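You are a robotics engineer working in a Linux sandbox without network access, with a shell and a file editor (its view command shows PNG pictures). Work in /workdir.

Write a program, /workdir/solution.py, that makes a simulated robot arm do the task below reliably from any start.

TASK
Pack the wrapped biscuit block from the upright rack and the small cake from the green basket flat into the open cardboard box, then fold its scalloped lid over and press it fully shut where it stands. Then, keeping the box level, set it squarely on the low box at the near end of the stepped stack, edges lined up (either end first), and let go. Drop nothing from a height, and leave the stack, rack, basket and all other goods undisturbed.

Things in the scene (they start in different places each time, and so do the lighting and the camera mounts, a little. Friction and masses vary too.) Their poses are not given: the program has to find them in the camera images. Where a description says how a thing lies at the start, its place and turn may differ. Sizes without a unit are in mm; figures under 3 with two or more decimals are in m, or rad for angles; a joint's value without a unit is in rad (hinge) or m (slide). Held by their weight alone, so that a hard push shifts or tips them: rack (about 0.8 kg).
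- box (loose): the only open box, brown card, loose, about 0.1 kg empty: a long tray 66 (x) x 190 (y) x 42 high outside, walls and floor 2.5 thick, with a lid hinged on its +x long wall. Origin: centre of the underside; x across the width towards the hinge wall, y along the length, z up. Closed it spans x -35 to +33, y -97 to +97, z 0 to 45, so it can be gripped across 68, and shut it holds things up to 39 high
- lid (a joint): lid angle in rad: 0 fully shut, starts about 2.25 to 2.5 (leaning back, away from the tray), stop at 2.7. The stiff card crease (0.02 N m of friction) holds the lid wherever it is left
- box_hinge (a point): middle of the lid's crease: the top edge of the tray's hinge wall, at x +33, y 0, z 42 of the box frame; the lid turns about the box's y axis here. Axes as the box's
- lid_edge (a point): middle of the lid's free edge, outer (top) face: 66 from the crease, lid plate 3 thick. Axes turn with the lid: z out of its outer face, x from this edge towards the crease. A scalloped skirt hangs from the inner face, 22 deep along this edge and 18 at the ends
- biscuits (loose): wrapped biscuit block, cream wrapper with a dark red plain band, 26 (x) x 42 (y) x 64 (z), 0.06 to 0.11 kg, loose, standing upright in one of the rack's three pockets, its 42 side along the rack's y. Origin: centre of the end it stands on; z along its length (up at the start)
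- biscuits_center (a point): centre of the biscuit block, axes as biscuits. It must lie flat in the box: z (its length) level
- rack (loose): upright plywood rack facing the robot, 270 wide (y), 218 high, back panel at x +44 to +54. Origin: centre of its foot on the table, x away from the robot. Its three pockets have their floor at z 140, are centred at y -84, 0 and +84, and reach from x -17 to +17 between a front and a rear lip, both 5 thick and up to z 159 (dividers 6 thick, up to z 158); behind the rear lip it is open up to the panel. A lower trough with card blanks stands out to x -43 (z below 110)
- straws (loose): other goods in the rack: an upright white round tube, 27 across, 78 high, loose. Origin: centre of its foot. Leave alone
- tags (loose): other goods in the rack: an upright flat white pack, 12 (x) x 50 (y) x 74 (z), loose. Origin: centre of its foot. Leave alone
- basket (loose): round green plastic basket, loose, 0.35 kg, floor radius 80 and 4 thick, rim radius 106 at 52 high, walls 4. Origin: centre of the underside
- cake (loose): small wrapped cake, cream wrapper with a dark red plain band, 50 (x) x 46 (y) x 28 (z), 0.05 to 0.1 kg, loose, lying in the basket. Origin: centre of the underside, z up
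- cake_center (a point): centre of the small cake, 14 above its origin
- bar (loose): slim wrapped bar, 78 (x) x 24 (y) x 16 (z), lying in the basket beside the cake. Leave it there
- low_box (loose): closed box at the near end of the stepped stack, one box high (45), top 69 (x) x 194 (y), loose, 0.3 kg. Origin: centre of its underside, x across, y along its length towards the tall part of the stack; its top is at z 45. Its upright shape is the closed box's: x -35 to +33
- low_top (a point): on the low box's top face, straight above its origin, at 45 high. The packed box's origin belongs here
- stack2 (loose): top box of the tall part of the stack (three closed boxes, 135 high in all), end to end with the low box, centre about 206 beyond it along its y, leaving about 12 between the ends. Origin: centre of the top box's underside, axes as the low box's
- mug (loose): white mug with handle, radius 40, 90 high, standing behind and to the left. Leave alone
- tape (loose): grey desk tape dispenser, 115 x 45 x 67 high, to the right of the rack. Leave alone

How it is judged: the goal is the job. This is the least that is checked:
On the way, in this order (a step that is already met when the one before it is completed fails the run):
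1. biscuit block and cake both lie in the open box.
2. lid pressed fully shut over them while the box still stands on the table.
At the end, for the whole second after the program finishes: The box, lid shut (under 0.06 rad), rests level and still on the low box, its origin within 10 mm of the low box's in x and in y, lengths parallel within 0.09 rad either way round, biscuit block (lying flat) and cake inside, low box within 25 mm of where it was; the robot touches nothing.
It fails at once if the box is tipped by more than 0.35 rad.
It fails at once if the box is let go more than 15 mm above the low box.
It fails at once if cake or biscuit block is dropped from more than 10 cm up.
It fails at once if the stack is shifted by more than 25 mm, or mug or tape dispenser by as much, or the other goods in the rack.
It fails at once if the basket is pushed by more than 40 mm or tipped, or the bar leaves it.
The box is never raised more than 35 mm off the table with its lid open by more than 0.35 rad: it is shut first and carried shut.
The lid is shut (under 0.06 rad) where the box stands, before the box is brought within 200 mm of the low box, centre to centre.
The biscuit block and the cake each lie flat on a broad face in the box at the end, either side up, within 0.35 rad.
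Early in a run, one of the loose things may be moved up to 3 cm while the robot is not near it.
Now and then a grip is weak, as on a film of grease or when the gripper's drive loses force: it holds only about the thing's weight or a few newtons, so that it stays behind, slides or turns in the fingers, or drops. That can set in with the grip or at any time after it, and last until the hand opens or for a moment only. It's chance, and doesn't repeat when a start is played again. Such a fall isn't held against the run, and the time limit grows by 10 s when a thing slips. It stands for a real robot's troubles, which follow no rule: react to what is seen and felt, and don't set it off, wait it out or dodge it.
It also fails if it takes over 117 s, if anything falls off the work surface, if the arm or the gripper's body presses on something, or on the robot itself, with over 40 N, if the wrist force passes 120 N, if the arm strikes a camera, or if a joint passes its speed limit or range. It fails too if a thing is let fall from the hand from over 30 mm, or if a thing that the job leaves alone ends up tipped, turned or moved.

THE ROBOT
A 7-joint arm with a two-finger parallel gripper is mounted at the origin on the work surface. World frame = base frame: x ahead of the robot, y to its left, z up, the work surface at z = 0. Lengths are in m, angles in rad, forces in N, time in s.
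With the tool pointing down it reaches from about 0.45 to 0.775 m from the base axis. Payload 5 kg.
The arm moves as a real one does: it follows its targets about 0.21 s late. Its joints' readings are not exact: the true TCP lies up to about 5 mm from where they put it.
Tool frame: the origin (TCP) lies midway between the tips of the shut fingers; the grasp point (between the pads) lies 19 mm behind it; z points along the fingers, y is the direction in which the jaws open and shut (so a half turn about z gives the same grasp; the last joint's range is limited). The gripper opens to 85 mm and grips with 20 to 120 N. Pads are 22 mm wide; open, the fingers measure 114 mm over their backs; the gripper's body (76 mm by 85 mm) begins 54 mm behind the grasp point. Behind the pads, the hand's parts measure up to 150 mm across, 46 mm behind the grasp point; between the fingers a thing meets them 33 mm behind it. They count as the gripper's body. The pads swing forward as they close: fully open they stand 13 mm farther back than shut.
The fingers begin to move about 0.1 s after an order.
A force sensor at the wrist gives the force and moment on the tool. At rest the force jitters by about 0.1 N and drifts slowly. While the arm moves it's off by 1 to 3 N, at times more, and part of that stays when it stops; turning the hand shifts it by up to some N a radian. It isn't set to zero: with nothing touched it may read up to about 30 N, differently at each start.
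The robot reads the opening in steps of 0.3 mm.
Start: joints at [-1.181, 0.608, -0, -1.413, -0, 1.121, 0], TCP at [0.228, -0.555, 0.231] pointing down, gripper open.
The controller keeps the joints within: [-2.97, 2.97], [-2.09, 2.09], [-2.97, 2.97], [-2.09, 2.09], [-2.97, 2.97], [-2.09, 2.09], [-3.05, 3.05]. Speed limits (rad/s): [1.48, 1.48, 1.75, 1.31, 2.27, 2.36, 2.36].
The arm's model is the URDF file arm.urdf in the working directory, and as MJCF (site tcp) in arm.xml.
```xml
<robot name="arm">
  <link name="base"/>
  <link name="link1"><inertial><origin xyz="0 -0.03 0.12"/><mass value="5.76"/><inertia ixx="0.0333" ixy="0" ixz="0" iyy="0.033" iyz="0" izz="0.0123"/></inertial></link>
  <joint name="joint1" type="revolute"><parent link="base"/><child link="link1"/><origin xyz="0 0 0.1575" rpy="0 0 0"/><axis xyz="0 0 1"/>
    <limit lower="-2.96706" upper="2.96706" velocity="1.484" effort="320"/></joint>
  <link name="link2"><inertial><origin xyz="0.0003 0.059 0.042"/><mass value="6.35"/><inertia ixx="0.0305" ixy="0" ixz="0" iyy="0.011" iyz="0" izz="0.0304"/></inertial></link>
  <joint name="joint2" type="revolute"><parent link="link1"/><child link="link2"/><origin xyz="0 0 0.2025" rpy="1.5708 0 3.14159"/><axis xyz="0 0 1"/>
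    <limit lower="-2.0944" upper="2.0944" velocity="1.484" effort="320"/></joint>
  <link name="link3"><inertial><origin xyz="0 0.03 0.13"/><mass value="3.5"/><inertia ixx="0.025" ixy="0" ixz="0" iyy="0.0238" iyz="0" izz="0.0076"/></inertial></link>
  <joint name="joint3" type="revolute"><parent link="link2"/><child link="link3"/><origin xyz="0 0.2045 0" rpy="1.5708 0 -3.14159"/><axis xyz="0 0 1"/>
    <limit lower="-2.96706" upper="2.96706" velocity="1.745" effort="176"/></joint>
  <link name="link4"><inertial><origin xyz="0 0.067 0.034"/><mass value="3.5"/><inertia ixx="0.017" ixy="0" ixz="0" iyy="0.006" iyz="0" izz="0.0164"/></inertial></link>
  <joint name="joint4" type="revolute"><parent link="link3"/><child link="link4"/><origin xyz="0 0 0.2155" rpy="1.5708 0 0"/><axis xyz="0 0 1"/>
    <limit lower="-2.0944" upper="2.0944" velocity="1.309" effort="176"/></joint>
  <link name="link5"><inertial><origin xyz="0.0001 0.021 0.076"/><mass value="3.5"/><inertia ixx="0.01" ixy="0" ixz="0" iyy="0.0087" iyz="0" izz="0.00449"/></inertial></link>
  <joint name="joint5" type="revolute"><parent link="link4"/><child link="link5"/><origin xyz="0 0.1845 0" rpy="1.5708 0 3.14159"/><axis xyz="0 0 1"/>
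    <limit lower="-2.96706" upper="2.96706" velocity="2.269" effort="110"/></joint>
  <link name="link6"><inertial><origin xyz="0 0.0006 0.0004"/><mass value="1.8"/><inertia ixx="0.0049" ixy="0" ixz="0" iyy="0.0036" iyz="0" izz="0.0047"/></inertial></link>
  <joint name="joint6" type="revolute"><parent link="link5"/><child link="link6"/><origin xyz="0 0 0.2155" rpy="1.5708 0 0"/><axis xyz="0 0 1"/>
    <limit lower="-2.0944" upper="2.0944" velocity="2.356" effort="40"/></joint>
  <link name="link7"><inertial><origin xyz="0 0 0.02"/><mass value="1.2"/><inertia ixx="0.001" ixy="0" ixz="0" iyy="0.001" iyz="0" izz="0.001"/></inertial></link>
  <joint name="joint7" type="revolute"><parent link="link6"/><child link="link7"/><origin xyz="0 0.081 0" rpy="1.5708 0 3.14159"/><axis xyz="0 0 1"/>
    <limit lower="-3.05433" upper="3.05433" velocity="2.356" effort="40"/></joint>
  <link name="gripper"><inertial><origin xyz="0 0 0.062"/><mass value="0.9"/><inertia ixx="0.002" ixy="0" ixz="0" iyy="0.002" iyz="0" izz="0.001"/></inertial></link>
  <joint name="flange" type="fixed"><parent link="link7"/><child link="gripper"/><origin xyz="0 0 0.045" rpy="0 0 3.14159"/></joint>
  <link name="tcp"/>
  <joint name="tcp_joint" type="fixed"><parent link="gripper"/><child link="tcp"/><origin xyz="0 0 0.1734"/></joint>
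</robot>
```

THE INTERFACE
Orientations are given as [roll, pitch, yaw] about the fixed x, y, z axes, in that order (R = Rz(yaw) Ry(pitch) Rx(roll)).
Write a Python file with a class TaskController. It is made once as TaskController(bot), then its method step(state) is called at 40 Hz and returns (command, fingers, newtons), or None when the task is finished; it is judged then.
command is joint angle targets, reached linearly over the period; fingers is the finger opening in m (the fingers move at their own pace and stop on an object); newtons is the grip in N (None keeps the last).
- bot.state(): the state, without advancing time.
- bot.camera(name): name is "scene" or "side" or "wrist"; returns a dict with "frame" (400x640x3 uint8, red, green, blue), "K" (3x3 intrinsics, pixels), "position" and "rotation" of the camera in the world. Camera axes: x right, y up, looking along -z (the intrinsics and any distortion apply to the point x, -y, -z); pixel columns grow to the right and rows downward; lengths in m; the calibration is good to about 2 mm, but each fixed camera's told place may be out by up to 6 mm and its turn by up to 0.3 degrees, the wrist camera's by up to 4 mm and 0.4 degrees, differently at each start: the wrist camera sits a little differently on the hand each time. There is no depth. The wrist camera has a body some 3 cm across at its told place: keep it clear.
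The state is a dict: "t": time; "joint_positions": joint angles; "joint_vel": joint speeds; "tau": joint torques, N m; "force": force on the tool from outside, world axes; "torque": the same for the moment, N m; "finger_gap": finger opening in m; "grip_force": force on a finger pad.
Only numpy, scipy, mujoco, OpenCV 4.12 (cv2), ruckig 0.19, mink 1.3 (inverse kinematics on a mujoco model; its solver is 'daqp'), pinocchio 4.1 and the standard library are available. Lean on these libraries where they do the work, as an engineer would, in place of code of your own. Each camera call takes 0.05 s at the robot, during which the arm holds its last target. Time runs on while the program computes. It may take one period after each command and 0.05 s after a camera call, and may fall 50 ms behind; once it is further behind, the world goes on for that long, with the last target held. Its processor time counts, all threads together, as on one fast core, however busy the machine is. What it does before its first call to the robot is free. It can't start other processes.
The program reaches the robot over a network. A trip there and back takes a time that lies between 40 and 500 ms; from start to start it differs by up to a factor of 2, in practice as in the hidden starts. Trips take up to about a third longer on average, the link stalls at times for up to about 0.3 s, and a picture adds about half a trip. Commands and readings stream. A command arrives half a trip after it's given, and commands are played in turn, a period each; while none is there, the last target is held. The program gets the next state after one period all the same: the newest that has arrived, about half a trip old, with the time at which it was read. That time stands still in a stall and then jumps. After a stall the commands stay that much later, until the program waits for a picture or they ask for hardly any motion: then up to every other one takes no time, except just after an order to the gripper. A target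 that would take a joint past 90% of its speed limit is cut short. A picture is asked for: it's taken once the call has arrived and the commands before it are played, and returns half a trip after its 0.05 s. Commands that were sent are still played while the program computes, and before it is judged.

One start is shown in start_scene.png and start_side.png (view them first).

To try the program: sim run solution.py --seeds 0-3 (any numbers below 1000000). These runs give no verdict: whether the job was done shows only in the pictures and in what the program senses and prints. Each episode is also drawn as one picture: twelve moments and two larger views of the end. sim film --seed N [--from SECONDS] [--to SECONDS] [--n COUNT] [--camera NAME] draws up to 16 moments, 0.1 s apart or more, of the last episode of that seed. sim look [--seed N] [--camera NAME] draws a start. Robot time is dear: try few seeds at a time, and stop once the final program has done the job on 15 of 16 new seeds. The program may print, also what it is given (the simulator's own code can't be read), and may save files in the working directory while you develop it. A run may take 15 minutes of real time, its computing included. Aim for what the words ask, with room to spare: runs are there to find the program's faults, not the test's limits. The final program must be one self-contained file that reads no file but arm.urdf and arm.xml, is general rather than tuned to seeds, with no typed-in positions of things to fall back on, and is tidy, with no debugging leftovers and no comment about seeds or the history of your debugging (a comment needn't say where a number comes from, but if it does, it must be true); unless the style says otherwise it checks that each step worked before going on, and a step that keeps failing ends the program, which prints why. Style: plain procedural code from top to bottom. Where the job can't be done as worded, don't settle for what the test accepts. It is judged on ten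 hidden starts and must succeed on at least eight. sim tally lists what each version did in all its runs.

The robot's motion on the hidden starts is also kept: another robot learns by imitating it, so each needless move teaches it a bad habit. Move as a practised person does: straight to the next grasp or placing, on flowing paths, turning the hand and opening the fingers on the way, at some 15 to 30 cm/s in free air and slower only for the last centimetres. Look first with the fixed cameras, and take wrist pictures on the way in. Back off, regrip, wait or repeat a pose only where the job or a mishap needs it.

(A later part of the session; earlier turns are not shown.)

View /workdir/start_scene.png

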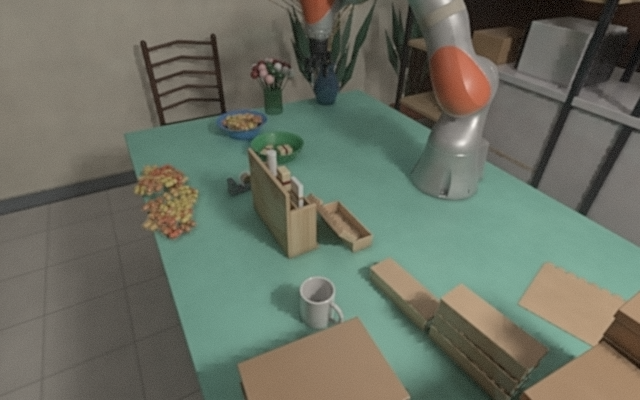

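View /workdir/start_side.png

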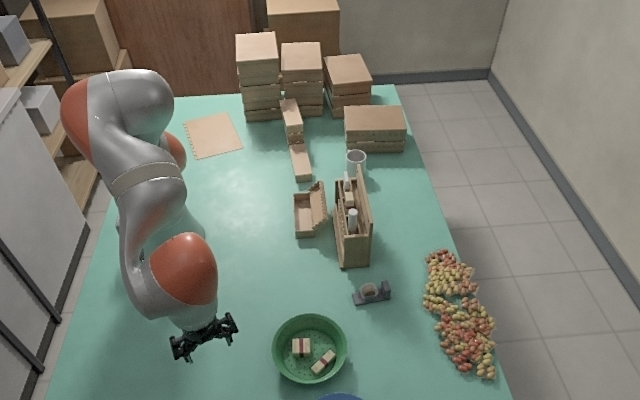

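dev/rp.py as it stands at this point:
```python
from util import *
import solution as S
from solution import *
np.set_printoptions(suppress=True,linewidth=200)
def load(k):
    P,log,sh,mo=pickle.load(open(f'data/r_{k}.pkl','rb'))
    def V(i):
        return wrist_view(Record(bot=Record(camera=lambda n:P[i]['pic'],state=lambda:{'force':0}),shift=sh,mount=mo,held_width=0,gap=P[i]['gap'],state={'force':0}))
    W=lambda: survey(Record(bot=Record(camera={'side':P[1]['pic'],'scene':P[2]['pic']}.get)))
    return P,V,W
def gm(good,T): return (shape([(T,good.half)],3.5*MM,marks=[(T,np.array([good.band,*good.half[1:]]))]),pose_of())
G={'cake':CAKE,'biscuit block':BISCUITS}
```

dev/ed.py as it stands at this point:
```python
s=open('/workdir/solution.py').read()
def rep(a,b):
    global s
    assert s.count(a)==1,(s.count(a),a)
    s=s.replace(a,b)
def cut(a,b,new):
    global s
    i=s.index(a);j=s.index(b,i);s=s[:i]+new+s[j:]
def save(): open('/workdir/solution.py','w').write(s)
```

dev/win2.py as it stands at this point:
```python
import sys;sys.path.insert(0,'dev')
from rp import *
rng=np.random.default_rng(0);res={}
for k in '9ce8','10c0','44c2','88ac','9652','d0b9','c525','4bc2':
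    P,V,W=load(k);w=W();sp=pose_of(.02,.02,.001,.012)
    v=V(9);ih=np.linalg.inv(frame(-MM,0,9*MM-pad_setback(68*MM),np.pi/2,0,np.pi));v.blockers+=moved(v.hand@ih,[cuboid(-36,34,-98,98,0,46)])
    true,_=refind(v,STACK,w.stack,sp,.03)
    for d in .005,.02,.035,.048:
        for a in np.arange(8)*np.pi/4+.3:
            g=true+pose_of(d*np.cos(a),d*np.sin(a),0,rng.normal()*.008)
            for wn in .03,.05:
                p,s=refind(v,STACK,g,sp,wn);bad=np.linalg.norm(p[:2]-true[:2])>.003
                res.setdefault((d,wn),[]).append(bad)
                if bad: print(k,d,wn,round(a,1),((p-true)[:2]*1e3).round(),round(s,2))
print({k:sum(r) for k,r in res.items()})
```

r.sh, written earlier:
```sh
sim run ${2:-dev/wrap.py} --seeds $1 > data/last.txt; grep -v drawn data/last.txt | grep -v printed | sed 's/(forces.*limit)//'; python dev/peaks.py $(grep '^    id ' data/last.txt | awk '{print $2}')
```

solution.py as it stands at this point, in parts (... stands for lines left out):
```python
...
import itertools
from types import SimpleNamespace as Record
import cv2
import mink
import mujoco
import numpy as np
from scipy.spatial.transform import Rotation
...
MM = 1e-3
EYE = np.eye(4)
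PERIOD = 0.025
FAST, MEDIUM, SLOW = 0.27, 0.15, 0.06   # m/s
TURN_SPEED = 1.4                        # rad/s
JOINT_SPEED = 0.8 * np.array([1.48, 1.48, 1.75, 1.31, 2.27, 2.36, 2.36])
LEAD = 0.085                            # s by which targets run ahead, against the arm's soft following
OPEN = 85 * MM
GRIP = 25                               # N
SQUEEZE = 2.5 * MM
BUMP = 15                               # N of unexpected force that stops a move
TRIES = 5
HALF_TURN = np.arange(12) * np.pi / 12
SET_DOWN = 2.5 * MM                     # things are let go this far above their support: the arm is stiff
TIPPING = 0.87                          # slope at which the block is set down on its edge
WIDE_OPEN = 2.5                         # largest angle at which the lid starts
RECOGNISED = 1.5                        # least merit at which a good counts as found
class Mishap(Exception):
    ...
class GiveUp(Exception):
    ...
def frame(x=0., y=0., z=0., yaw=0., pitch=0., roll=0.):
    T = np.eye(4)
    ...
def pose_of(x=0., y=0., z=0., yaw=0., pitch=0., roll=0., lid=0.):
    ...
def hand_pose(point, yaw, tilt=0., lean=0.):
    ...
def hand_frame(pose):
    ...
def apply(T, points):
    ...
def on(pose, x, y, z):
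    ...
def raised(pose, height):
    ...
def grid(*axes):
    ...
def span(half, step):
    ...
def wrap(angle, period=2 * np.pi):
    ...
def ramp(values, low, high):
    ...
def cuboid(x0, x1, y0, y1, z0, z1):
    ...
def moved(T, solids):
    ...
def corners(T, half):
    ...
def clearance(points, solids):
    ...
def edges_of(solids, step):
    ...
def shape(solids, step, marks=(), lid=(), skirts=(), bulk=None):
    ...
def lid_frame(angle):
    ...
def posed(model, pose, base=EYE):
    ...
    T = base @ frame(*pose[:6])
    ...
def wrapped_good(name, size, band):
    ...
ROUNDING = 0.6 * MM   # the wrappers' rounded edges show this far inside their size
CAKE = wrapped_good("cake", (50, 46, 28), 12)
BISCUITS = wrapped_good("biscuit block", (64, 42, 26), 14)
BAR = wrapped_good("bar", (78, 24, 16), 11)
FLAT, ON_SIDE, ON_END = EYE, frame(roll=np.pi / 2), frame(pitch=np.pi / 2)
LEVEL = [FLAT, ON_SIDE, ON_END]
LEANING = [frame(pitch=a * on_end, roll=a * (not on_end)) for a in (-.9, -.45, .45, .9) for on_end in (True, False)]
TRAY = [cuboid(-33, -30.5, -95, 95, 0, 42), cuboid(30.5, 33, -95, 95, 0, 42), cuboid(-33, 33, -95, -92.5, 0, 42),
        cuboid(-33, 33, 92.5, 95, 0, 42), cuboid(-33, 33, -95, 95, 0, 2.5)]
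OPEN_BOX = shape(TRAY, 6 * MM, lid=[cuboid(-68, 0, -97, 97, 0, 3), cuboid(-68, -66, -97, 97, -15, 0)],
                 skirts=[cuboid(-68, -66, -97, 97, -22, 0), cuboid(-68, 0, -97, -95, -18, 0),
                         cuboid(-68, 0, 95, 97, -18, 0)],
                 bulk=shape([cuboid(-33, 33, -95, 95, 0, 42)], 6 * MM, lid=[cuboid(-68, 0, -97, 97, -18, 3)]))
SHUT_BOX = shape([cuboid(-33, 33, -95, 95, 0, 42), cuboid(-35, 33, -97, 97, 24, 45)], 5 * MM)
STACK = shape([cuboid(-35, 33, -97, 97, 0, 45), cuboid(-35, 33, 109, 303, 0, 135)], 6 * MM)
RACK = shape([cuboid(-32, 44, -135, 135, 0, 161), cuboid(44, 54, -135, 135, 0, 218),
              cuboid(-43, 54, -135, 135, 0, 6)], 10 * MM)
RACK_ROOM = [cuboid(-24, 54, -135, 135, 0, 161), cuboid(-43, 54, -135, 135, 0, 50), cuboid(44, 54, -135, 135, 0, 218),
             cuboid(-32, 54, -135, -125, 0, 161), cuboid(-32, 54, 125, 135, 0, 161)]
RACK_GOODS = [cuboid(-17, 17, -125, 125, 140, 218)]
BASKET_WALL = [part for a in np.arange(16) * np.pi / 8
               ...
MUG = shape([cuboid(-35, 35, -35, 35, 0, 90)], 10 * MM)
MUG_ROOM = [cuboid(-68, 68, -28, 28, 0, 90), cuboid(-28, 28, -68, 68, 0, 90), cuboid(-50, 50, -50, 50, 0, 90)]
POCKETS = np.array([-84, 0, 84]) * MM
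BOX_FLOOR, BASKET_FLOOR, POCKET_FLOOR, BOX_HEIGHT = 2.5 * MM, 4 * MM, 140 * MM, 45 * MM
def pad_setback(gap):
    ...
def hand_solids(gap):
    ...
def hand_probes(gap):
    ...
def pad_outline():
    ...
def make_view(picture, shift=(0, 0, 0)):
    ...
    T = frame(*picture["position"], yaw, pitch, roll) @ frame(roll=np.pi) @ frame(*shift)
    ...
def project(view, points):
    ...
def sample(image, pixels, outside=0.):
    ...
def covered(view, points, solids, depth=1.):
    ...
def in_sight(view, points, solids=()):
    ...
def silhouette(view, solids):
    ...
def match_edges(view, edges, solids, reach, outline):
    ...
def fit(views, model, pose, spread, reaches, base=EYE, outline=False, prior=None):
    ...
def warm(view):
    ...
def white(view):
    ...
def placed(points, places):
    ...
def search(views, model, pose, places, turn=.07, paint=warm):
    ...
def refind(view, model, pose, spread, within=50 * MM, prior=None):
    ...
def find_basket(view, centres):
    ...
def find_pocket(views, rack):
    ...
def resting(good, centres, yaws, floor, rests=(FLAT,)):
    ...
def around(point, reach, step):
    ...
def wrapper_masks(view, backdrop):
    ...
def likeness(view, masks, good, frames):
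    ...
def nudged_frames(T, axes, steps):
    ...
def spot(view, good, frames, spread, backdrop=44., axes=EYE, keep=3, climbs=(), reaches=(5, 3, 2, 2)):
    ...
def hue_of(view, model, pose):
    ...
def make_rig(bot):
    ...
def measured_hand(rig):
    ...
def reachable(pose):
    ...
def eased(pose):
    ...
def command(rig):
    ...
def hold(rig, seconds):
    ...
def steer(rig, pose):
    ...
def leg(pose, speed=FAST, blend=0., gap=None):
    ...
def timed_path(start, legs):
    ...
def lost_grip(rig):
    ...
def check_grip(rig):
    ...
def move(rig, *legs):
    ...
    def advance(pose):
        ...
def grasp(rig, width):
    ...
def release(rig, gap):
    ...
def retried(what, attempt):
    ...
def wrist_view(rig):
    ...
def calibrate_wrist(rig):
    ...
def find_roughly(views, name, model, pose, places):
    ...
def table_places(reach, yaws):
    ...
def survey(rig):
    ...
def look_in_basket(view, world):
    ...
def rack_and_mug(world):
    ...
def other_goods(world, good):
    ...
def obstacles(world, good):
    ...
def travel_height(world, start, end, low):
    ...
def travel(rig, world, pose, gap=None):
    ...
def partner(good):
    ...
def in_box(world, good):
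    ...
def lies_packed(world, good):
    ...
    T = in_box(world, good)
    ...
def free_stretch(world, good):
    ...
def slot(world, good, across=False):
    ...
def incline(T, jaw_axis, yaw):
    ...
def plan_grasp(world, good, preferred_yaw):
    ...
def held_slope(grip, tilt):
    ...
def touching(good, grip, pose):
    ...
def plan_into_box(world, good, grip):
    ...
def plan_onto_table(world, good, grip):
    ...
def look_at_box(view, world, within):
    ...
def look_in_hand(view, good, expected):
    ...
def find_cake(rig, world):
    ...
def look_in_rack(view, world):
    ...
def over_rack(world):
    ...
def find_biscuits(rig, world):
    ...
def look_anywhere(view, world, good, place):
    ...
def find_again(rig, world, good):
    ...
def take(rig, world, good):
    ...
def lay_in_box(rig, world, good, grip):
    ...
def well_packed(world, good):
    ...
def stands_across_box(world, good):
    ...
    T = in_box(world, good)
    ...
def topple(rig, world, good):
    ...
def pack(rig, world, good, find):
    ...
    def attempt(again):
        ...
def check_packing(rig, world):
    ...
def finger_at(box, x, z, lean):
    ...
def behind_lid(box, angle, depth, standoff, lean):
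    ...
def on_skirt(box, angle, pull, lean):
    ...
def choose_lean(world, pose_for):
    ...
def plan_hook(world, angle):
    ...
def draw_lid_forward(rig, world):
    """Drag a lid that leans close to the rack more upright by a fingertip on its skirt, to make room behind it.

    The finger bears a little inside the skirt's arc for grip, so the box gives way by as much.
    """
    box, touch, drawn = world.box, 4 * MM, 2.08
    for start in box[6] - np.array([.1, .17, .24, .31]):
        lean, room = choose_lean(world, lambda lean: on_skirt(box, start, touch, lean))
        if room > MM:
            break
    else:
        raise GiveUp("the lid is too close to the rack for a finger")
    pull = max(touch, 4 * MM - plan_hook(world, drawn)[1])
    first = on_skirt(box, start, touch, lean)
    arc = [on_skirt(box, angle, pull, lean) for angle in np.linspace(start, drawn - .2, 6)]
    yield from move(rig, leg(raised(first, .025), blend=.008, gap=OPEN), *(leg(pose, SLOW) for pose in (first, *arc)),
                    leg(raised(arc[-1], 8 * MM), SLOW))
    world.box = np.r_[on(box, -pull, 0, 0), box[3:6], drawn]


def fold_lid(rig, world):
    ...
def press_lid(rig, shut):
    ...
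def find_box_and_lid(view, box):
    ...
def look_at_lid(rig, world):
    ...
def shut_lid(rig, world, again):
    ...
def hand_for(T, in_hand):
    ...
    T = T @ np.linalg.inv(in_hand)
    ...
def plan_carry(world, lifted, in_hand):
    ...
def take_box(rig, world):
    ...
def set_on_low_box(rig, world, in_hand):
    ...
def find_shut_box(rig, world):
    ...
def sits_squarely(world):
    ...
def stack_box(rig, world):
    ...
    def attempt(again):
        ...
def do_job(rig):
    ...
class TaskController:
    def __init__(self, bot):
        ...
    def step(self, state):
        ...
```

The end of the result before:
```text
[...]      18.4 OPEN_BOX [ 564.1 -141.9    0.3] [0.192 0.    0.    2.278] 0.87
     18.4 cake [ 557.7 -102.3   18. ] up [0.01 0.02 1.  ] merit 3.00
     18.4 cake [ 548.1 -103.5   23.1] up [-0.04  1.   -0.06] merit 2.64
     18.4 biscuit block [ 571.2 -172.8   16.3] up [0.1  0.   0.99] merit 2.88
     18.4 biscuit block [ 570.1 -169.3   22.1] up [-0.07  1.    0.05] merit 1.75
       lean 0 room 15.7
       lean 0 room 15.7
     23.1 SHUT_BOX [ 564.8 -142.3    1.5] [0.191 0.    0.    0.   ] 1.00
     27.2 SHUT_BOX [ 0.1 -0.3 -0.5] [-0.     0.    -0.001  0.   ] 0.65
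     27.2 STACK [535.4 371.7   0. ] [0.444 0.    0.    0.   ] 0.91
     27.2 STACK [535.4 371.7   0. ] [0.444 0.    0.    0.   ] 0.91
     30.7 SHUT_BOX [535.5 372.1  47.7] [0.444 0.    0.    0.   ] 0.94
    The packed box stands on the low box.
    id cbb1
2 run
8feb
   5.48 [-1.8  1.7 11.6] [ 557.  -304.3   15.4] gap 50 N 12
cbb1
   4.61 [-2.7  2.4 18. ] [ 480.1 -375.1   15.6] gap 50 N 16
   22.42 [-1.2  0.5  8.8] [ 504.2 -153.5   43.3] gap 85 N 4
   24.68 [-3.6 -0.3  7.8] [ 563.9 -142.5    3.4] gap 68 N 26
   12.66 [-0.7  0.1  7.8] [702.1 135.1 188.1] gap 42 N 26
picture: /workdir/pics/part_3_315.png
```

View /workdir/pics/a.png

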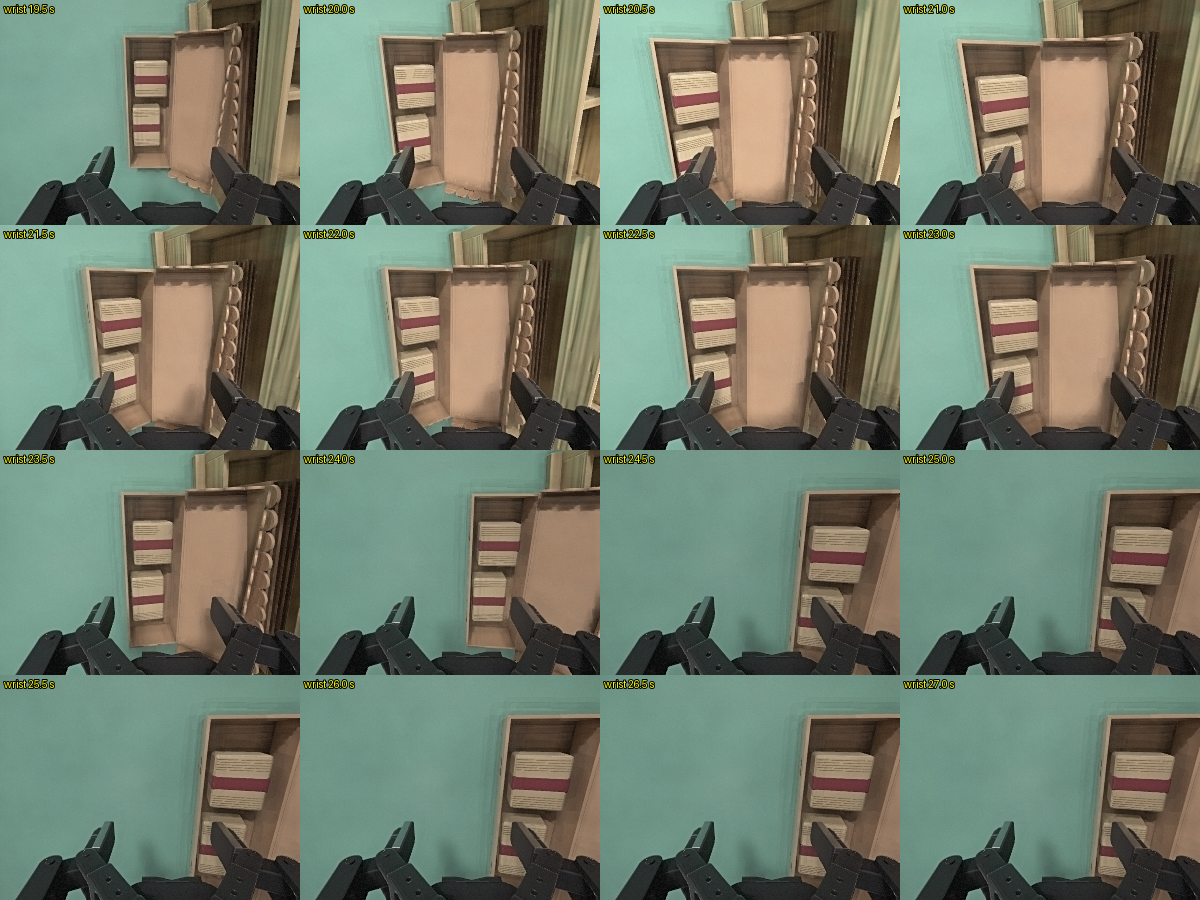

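```bash
cd /workdir; cat > dev/tri.py <<'EOF'
import sys;sys.path.insert(0,'dev')
from rp import *
# slice the pictures along the rack's y: each picture is warped onto planes, so that a line along y shows as a ray angle
P,V,W=load('8feb');w=W();v=V(4);look_at_box(v,w,.05);w.rack=refind(V(5),RACK,w.rack,pose_of(.02,.02,.002,.1))[0]
print(w.box,w.rack,apply(np.linalg.inv(frame(*w.box[:6])),on(w.rack,-.024,0,0)))
ims=[]
for i in 4,6,7,8:
    v=V(i);k=3;u=project(v,on(w.box,.075,.02,.09)).astype(int);y0,x0=max(u[1]-110,0),max(u[0]-160,0)
    im=cv2.resize(P[i]['pic']['frame'][y0:y0+220,x0:x0+320,::-1],None,fx=k,fy=k,interpolation=cv2.INTER_CUBIC)
    def line(pts,c):
        for q in (project(v,pts)-[x0,y0]+.5)*k: cv2.circle(im,(int(q[0]),int(q[1])),2,c,-1)
    ys=np.arange(-.097,.098,.0194)
    for a,c in (2.5,(255,0,0)),:
        for z in .003,-.015,-.022: line(apply(frame(*w.box[:6])@lid_frame(a),np.c_[0*ys-.068,ys,0*ys+z]),c)
    line(apply(frame(*w.rack[:6]),np.c_[0*ys-.022,ys,0*ys+.159]),(0,0,255))
    line(apply(frame(*w.rack[:6]),np.c_[0*ys-.010,ys,0*ys+.105]),(0,255,0))
    print(i,apply(np.linalg.inv(frame(*w.rack[:6])),v.T[:3,3]).round(3));ims.append(im)
tile(ims,2)
EOF
python dev/tri.py
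```

View /workdir/pics/z.png

```text
[ 0.59614324  0.02814021  0.00018098 -0.08895336  0.          0.          2.52006924] [ 0.70784693  0.02621809 -0.00059905  0.03755875  0.          0.          0.        ] [ 0.08762461  0.0049806  -0.00078003]
4 [-0.061  0.037  0.293]
6 [-0.113  0.083  0.282]
7 [-0.104  0.077  0.264]
8 [-0.117  0.09   0.282]
```

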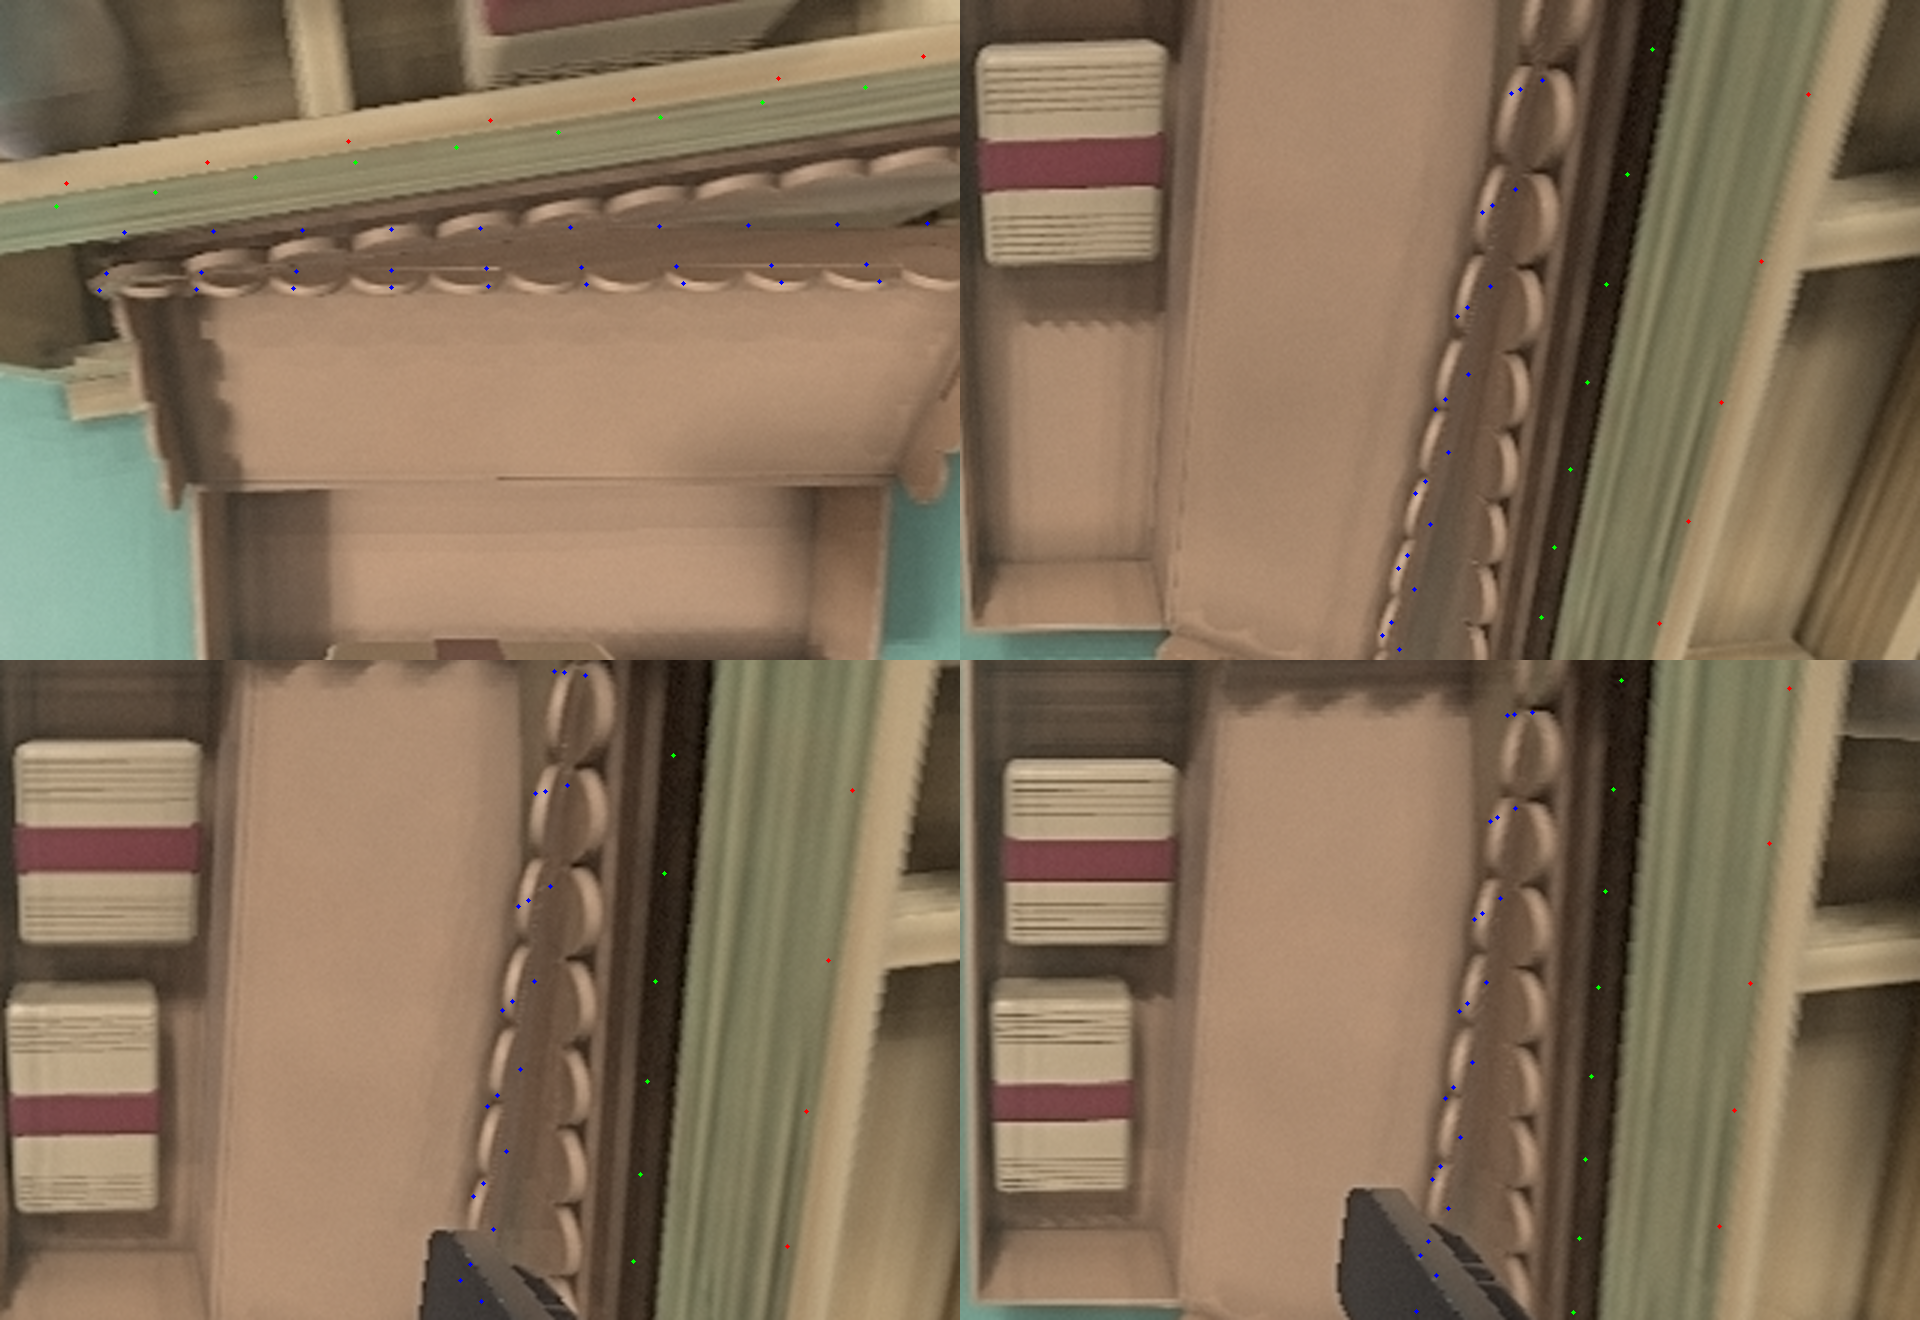

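```bash
cd /workdir; python - <<'EOF'
import sys;sys.path.insert(0,'dev');from ed import *
rep('''    for start in box[6] - np.array([.1, .17, .24, .31]):''','''    for start in min(box[6], WIDE_OPEN) - np.array([.1, .17, .24, .31]):''')
rep('''        if room > MM:
            break''','''        if room > -3 * MM:   # RACK_ROOM stands a little proud of the rack's front
            break''')
save()
EOF
sed -i 's/>31/>38/' dev/short.py; bash dev/r.sh 315 dev/short.py | grep -v "in hand\|cake\|bisc" | head -40; sim film --seed 315 --from 19.5 --to 27 --n 16 --camera wrist; cp $(ls -t pics/part*.png | head -1) pics/a.png; sim tally | tail -3
```

View /workdir/pics/a.png

```text
seed 315: ran (35.34 s, 0.74 s of it while the program computed)
  peaks : {'wrist_N': 10.92, 'joint_speed': 0.73}
      8.1 OPEN_BOX [596.1  28.1   0.2] [-0.089  0.     0.     2.519] 0.50
     11.8 RACK [707.9  26.2  -0.6] [0.038 0.    0.    0.   ] 0.56
     15.9 OPEN_BOX [596.9  26.    0.2] [-0.088  0.     0.     2.519] 0.30
     18.9 OPEN_BOX [597.4  27.3   0.4] [-0.092  0.     0.     2.519] 0.44
       lean 0.4 room -20.6
       lean 0.5 room -1.7
       lean 0.4 room 0.4
       lean 0.4 room 4.4
     26.5 SHUT_BOX [590.1  26.    1.2] [-0.099  0.     0.     0.   ] 1.00
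     30.4 SHUT_BOX [ 0.1 -0.3 -0.7] [-0.001  0.    -0.002  0.   ] 0.64
     30.4 STACK [498.3 375.9  -0. ] [0.126 0.    0.    0.   ] 0.87
     30.4 STACK [498.3 375.9  -0. ] [0.126 0.    0.    0.   ] 0.87
     33.9 SHUT_BOX [498.6 376.1  47.3] [0.126 0.    0.    0.   ] 0.90
    The packed box stands on the low box.
    id 8feb
1 run
8feb
   5.48 [-1.6  1.7 11.6] [ 556.9 -304.2   14.9] gap 50 N 13
   25.74 [-1.4  0.  10.8] [532.6  33.2  43.3] gap 85 N 6
   28.15 [-3.7  0.4  8.6] [589.1  26.1   3.1] gap 68 N 26
   20.93 [ 5.5 -0.7  4.8] [645.9  22.8  62.4] gap 85 N 3
   21.44 [ 2.7 -1.8  4.3] [626.   24.6  72.7] gap 85 N 3
   23.31 [3.  0.7 3.9] [624.   23.6  67.1] gap 85 N 2
picture: /workdir/pics/part_4_315.png
version 15, dev/wrap.py: 5 runs, on seeds 3,8,312,315; peak wrist force 12 N, highest fall 2 mm, largest shift of a thing to be left alone 0 mm
version 16, dev/short.py: 1 runs, on seeds 315; peak wrist force 11 N, highest fall 1 mm, largest shift of a thing to be left alone 0 mm
The program as it stands hasn't run.
```

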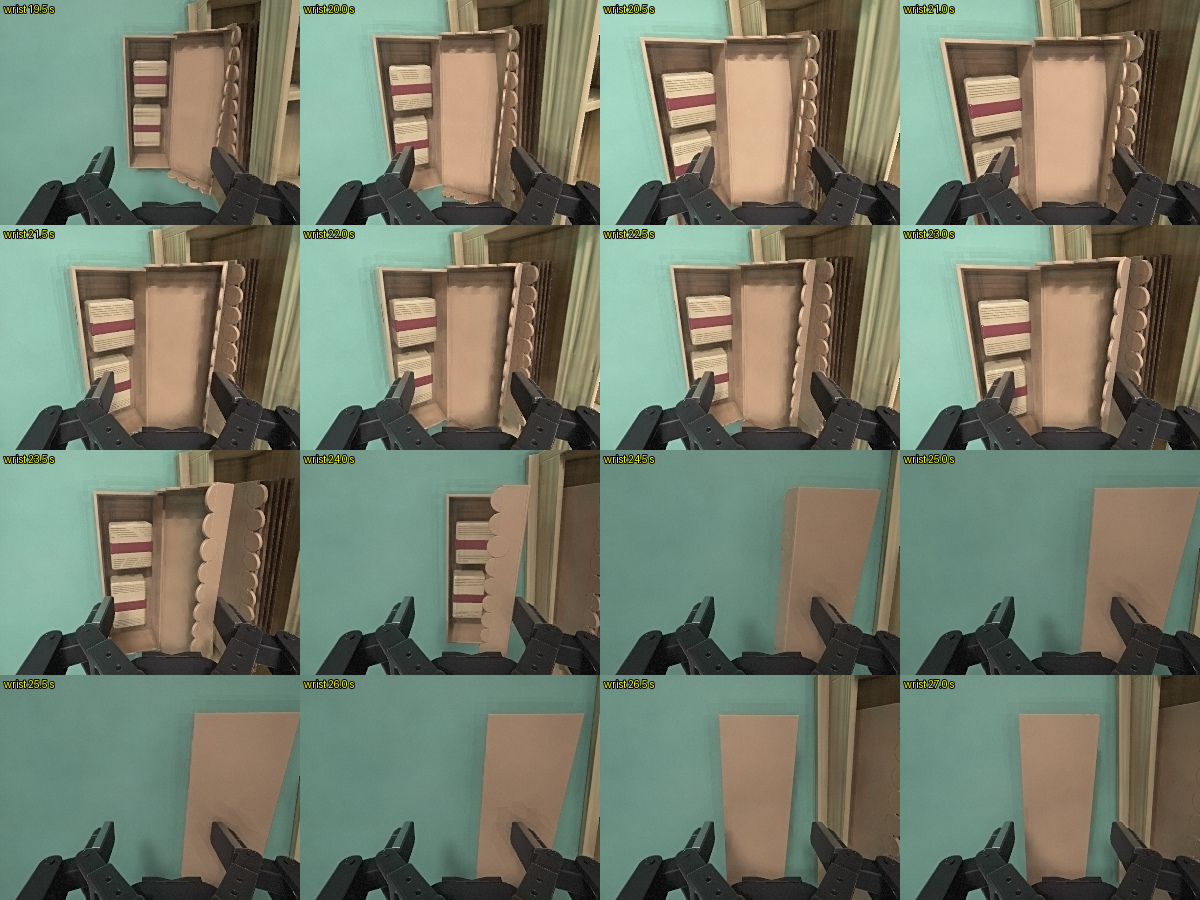

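```bash
cd /workdir; cat > dev/win2.py <<'EOF'
import sys;sys.path.insert(0,'dev')
from rp import *
rng=np.random.default_rng(0);res={}
for k in '9ce8','10c0','44c2','88ac','9652','d0b9','c525','4bc2','6001','8feb','d5f5':
    P,V,W=load(k);w=W();sp=pose_of(.02,.02,.001,.06)
    v=V(9);ih=np.linalg.inv(frame(-MM,0,9*MM-pad_setback(68*MM),np.pi/2,0,np.pi));v.blockers+=moved(v.hand@ih,[cuboid(-36,34,-98,98,0,46)])
    true,_=refind(v,STACK,w.stack,sp,.03)
    for d in .008,.02,.035:
        for a in np.arange(8)*np.pi/4+.3:
            g=true+pose_of(d*np.cos(a),d*np.sin(a),0,rng.uniform(-.09,.09))
            p,s=max((refind(v,STACK,g,sp,wn) for wn in(.03,.05)),key=lambda f:f[1]);bad=np.linalg.norm(p[:2]-true[:2])>.003 or abs(p[3]-true[3])>.025 or s<=.5
            res.setdefault(d,[]).append(bad)
            if bad: print(k,d,round(a,1),round((g-true)[3],2),((p-true)[[0,1,3]]*1e3).round(),round(s,2))
print({k:(int(sum(r)),len(r)) for k,r in res.items()})
EOF
python dev/win2.py; awk 'length>120{print NR": "length}' solution.py; sed -n '/^def check_packing/,/^# -* stacking/p' solution.py
```

```text
6001 0.02 5.8 -0.08 [ 0. -9. -5.] 0.76
6001 0.035 3.4 -0.08 [  0. -10.  -5.] 0.75
{0.008: (0, 88), 0.02: (1, 88), 0.035: (1, 88)}
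def check_packing(rig, world):
    """Rise over the box, turned for the lid, and return a good that doesn't lie flat in it, if there is one."""
    yield from move(rig, leg(np.r_[rig.pose[:2], max(rig.pose[2], .11), rig.pose[3:]], blend=.03),
                    leg(hand_pose(on(world.box, .01, -.01, .125), world.box[3] + np.pi / 2), gap=OPEN))
    view = wrist_view(rig)
    look_at_box(view, world, 20 * MM)
    view.scenery = posed(OPEN_BOX, world.box)[1]
    card = hue_of(view, OPEN_BOX, world.box) + 2
    for good in CAKE, BISCUITS:
        ys = in_box(world, good)[1, 3] + span(24 * MM, 4 * MM)
        centres = apply(frame(*world.box[:6]), grid(span(8 * MM, 4 * MM), ys, [0]))[:, :2]
        flat, on_edge = (spot(view, good, resting(good, centres, world.box[3] + HALF_TURN, BOX_FLOOR, rests),
                              pose_of(.01, .01, .003, .2, .1, .1), card, keep=2, climbs=(.5,))
                         for rests in ([FLAT], [ON_SIDE, ON_END]))
        # Shaded card can pass for wrapper, so standing on edge has to fit clearly better to be believed.
        world.where[good.name], merit = on_edge if on_edge[1] > flat[1] + .3 else flat
        if merit < RECOGNISED + .5 or not lies_packed(world, good):
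            return good
    return None


# ---------------------------------------------------------------- the lid

def finger_at(box, x, z, lean):
    """The open hand's pose across the middle of the box, with the inner edge of its far fingertip at (x, z) on it."""
    pose = hand_pose(on(box, x, 0, z), box[3] + np.pi / 2, 0, lean)
    pose[:3] -= hand_frame(pose)[:3, :3] @ [0, OPEN / 2, -pad_setback(OPEN)]
    return pose


def behind_lid(box, angle, depth, standoff, lean):
    """The pose in which the far pad faces the lid's free edge, its tip reaching depth past that edge."""
    x, _, z = apply(lid_frame(angle), [-68 * MM, 0, 3 * MM])
    return finger_at(box, x + depth * np.sin(lean) + standoff * np.cos(lean),
                     z - depth * np.cos(lean) + standoff * np.sin(lean), -lean)


def on_skirt(box, angle, pull, lean):
    """The pose with the far fingertip on the arc that the lid's skirt sweeps, drawn pull towards the robot."""
    x, _, z = apply(lid_frame(angle), [-69 * MM, 0, 0])
    return finger_at(box, x - pull, z, -lean)


def choose_lean(world, pose_for):
    """The least lean at which the hand comes down freely to pose_for(lean), or else the best; and the room it has."""
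    packed_tray = moved(frame(*world.box[:6]), TRAY + [cuboid(-31, 31, -70, 70, 0, 27)])
    solids, options = rack_and_mug(world) + packed_tray, []
    for lean in 0, .1, .2, .3, .4, .5:
        pose = pose_for(lean)
        room = min(clearance(apply(hand_frame(raised(pose, h)), hand_probes(OPEN)), solids) for h in (0, .02, .04))
        options.append((500 * max(0, 6 * MM - room) + 3 * lean + 100 * (not reachable(pose)), lean, room))
    return min(options)[1:]


def plan_hook(world, angle):
    """The lean with which the finger gets behind the lid at this angle, and the room it has there."""
    return choose_lean(world, lambda lean: behind_lid(world.box, angle, 12 * MM, 3 * MM, lean))


def draw_lid_forward(rig, world):
    """Drag a lid that leans close to the rack more upright by a fingertip on its skirt, to make room behind it.

    The finger bears a little inside the skirt's arc for grip, so the box gives way by as much.
    """
    box, touch, drawn = world.box, 4 * MM, 2.08
    for start in min(box[6], WIDE_OPEN) - np.array([.1, .17, .24, .31]):
        lean, room = choose_lean(world, lambda lean: on_skirt(box, start, touch, lean))
        if room > -3 * MM:   # RACK_ROOM stands a little proud of the rack's front
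            break
    else:
        raise GiveUp("the lid is too close to the rack for a finger")
    pull = max(touch, 4 * MM - plan_hook(world, drawn)[1])
    first = on_skirt(box, start, touch, lean)
    arc = [on_skirt(box, angle, pull, lean) for angle in np.linspace(start, drawn - .2, 6)]
    yield from move(rig, leg(raised(first, .025), blend=.008, gap=OPEN), *(leg(pose, SLOW) for pose in (first, *arc)),
                    leg(raised(arc[-1], 8 * MM), SLOW))
    world.box = np.r_[on(box, -pull, 0, 0), box[3:6], drawn]


def fold_lid(rig, world):
    """Fold the lid over in one stroke of the far finger, which follows its arc; returns the pose of the press."""
    box, start, legs = world.box, world.box[6], []
    if start > 1.5:
        lean = plan_hook(world, start)[0]
        yield from move(rig, leg(behind_lid(box, start, -.025, 3 * MM, lean), blend=.008, gap=OPEN),
                        leg(behind_lid(box, start, 12 * MM, 3 * MM, lean), .08))
        for share in np.linspace(.93, 0, 8):
            angle, depth = 1.5 + share * (start - 1.5), (9 + 3 * share) * MM
            legs.append(leg(behind_lid(box, angle, depth, 0, share * lean), .09))
    # The hand leans the other way as the lid comes down, which keeps the near finger off the table's things.
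    for angle in np.linspace(min(start + .3, 1.35), .14, 9):
        x, _, z = apply(lid_frame(angle), [-(50 + 6 * angle) * MM, 0, 3 * MM])
        legs.append(leg(finger_at(box, x, z, .2 * (1 - angle / 1.5)), .1))
    shut = finger_at(box, -17 * MM, BOX_HEIGHT + 2 * MM, .2)
    yield from move(rig, *legs, leg(raised(shut, MM), .04))
    return shut


def press_lid(rig, shut):
    """Creep down until the lid pushes back, and check that it does so at the shut box's height."""
    free = rig.state["force"][2]
    for depth in np.arange(-MM, 3.5 * MM, 1.5 * MM * PERIOD):
        yield from steer(rig, raised(shut, -depth))
        if rig.state["force"][2] - free > 4:
            break
    else:
        raise Mishap("the finger found no lid to press")
    height = measured_hand(rig)[2, 3] - shut[2]
    if height > 2 * MM:
        raise Mishap(f"the lid stops {height / MM:.0f} mm short")


def find_box_and_lid(view, box):
    """Pose and support of the box near where it was, however it has turned and wherever its lid stands."""
    found = []
    for angle in np.arange(0, 2.7, .3):
        pose, support = refind(view, OPEN_BOX, np.r_[box[:6], angle], pose_of(.04, .04, .002, .35, lid=.2), 60 * MM)
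        found.append((support + fit([view], OPEN_BOX, pose, pose_of(lid=.05), (2,))[1], support, pose))
    _, support, pose = max(found, key=lambda result: result[0])
    return pose, support


def look_at_lid(rig, world):
    """Rise over the box and find it again. The lid shows poorly, so it is taken to be a little wider open."""
    yield from travel(rig, world, hand_pose(on(world.box, 0, 0, .14), world.box[3] + np.pi / 2), OPEN)
    pose, support = find_box_and_lid(wrist_view(rig), world.box)
    if support < .35:
        raise Mishap("the box is unclear in the wrist picture")
    world.box = np.r_[pose[:6], min(pose[6] + .15, WIDE_OPEN)]


def shut_lid(rig, world, again):
    """Fold and press the lid, then rise over the box and find it exactly, shut."""
    if again:
        yield from look_at_lid(rig, world)
    if world.box[6] > 2.2 and plan_hook(world, world.box[6])[1] < 3 * MM:
        yield from draw_lid_forward(rig, world)
    yield from press_lid(rig, (yield from fold_lid(rig, world)))
    yield from move(rig, leg(raised(rig.pose, .02), MEDIUM, .015),
                    leg(hand_pose(on(world.box, 0, 0, .06), world.box[3] + np.pi / 2)))
    pose, support = refind(wrist_view(rig), SHUT_BOX, np.r_[world.box[:6], 0], pose_of(.02, .02, .001, .1), 20 * MM)
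    if support < .4:
        raise Mishap("the box does not look shut")
    world.box = pose


# ---------------------------------------------------------------- stacking
```

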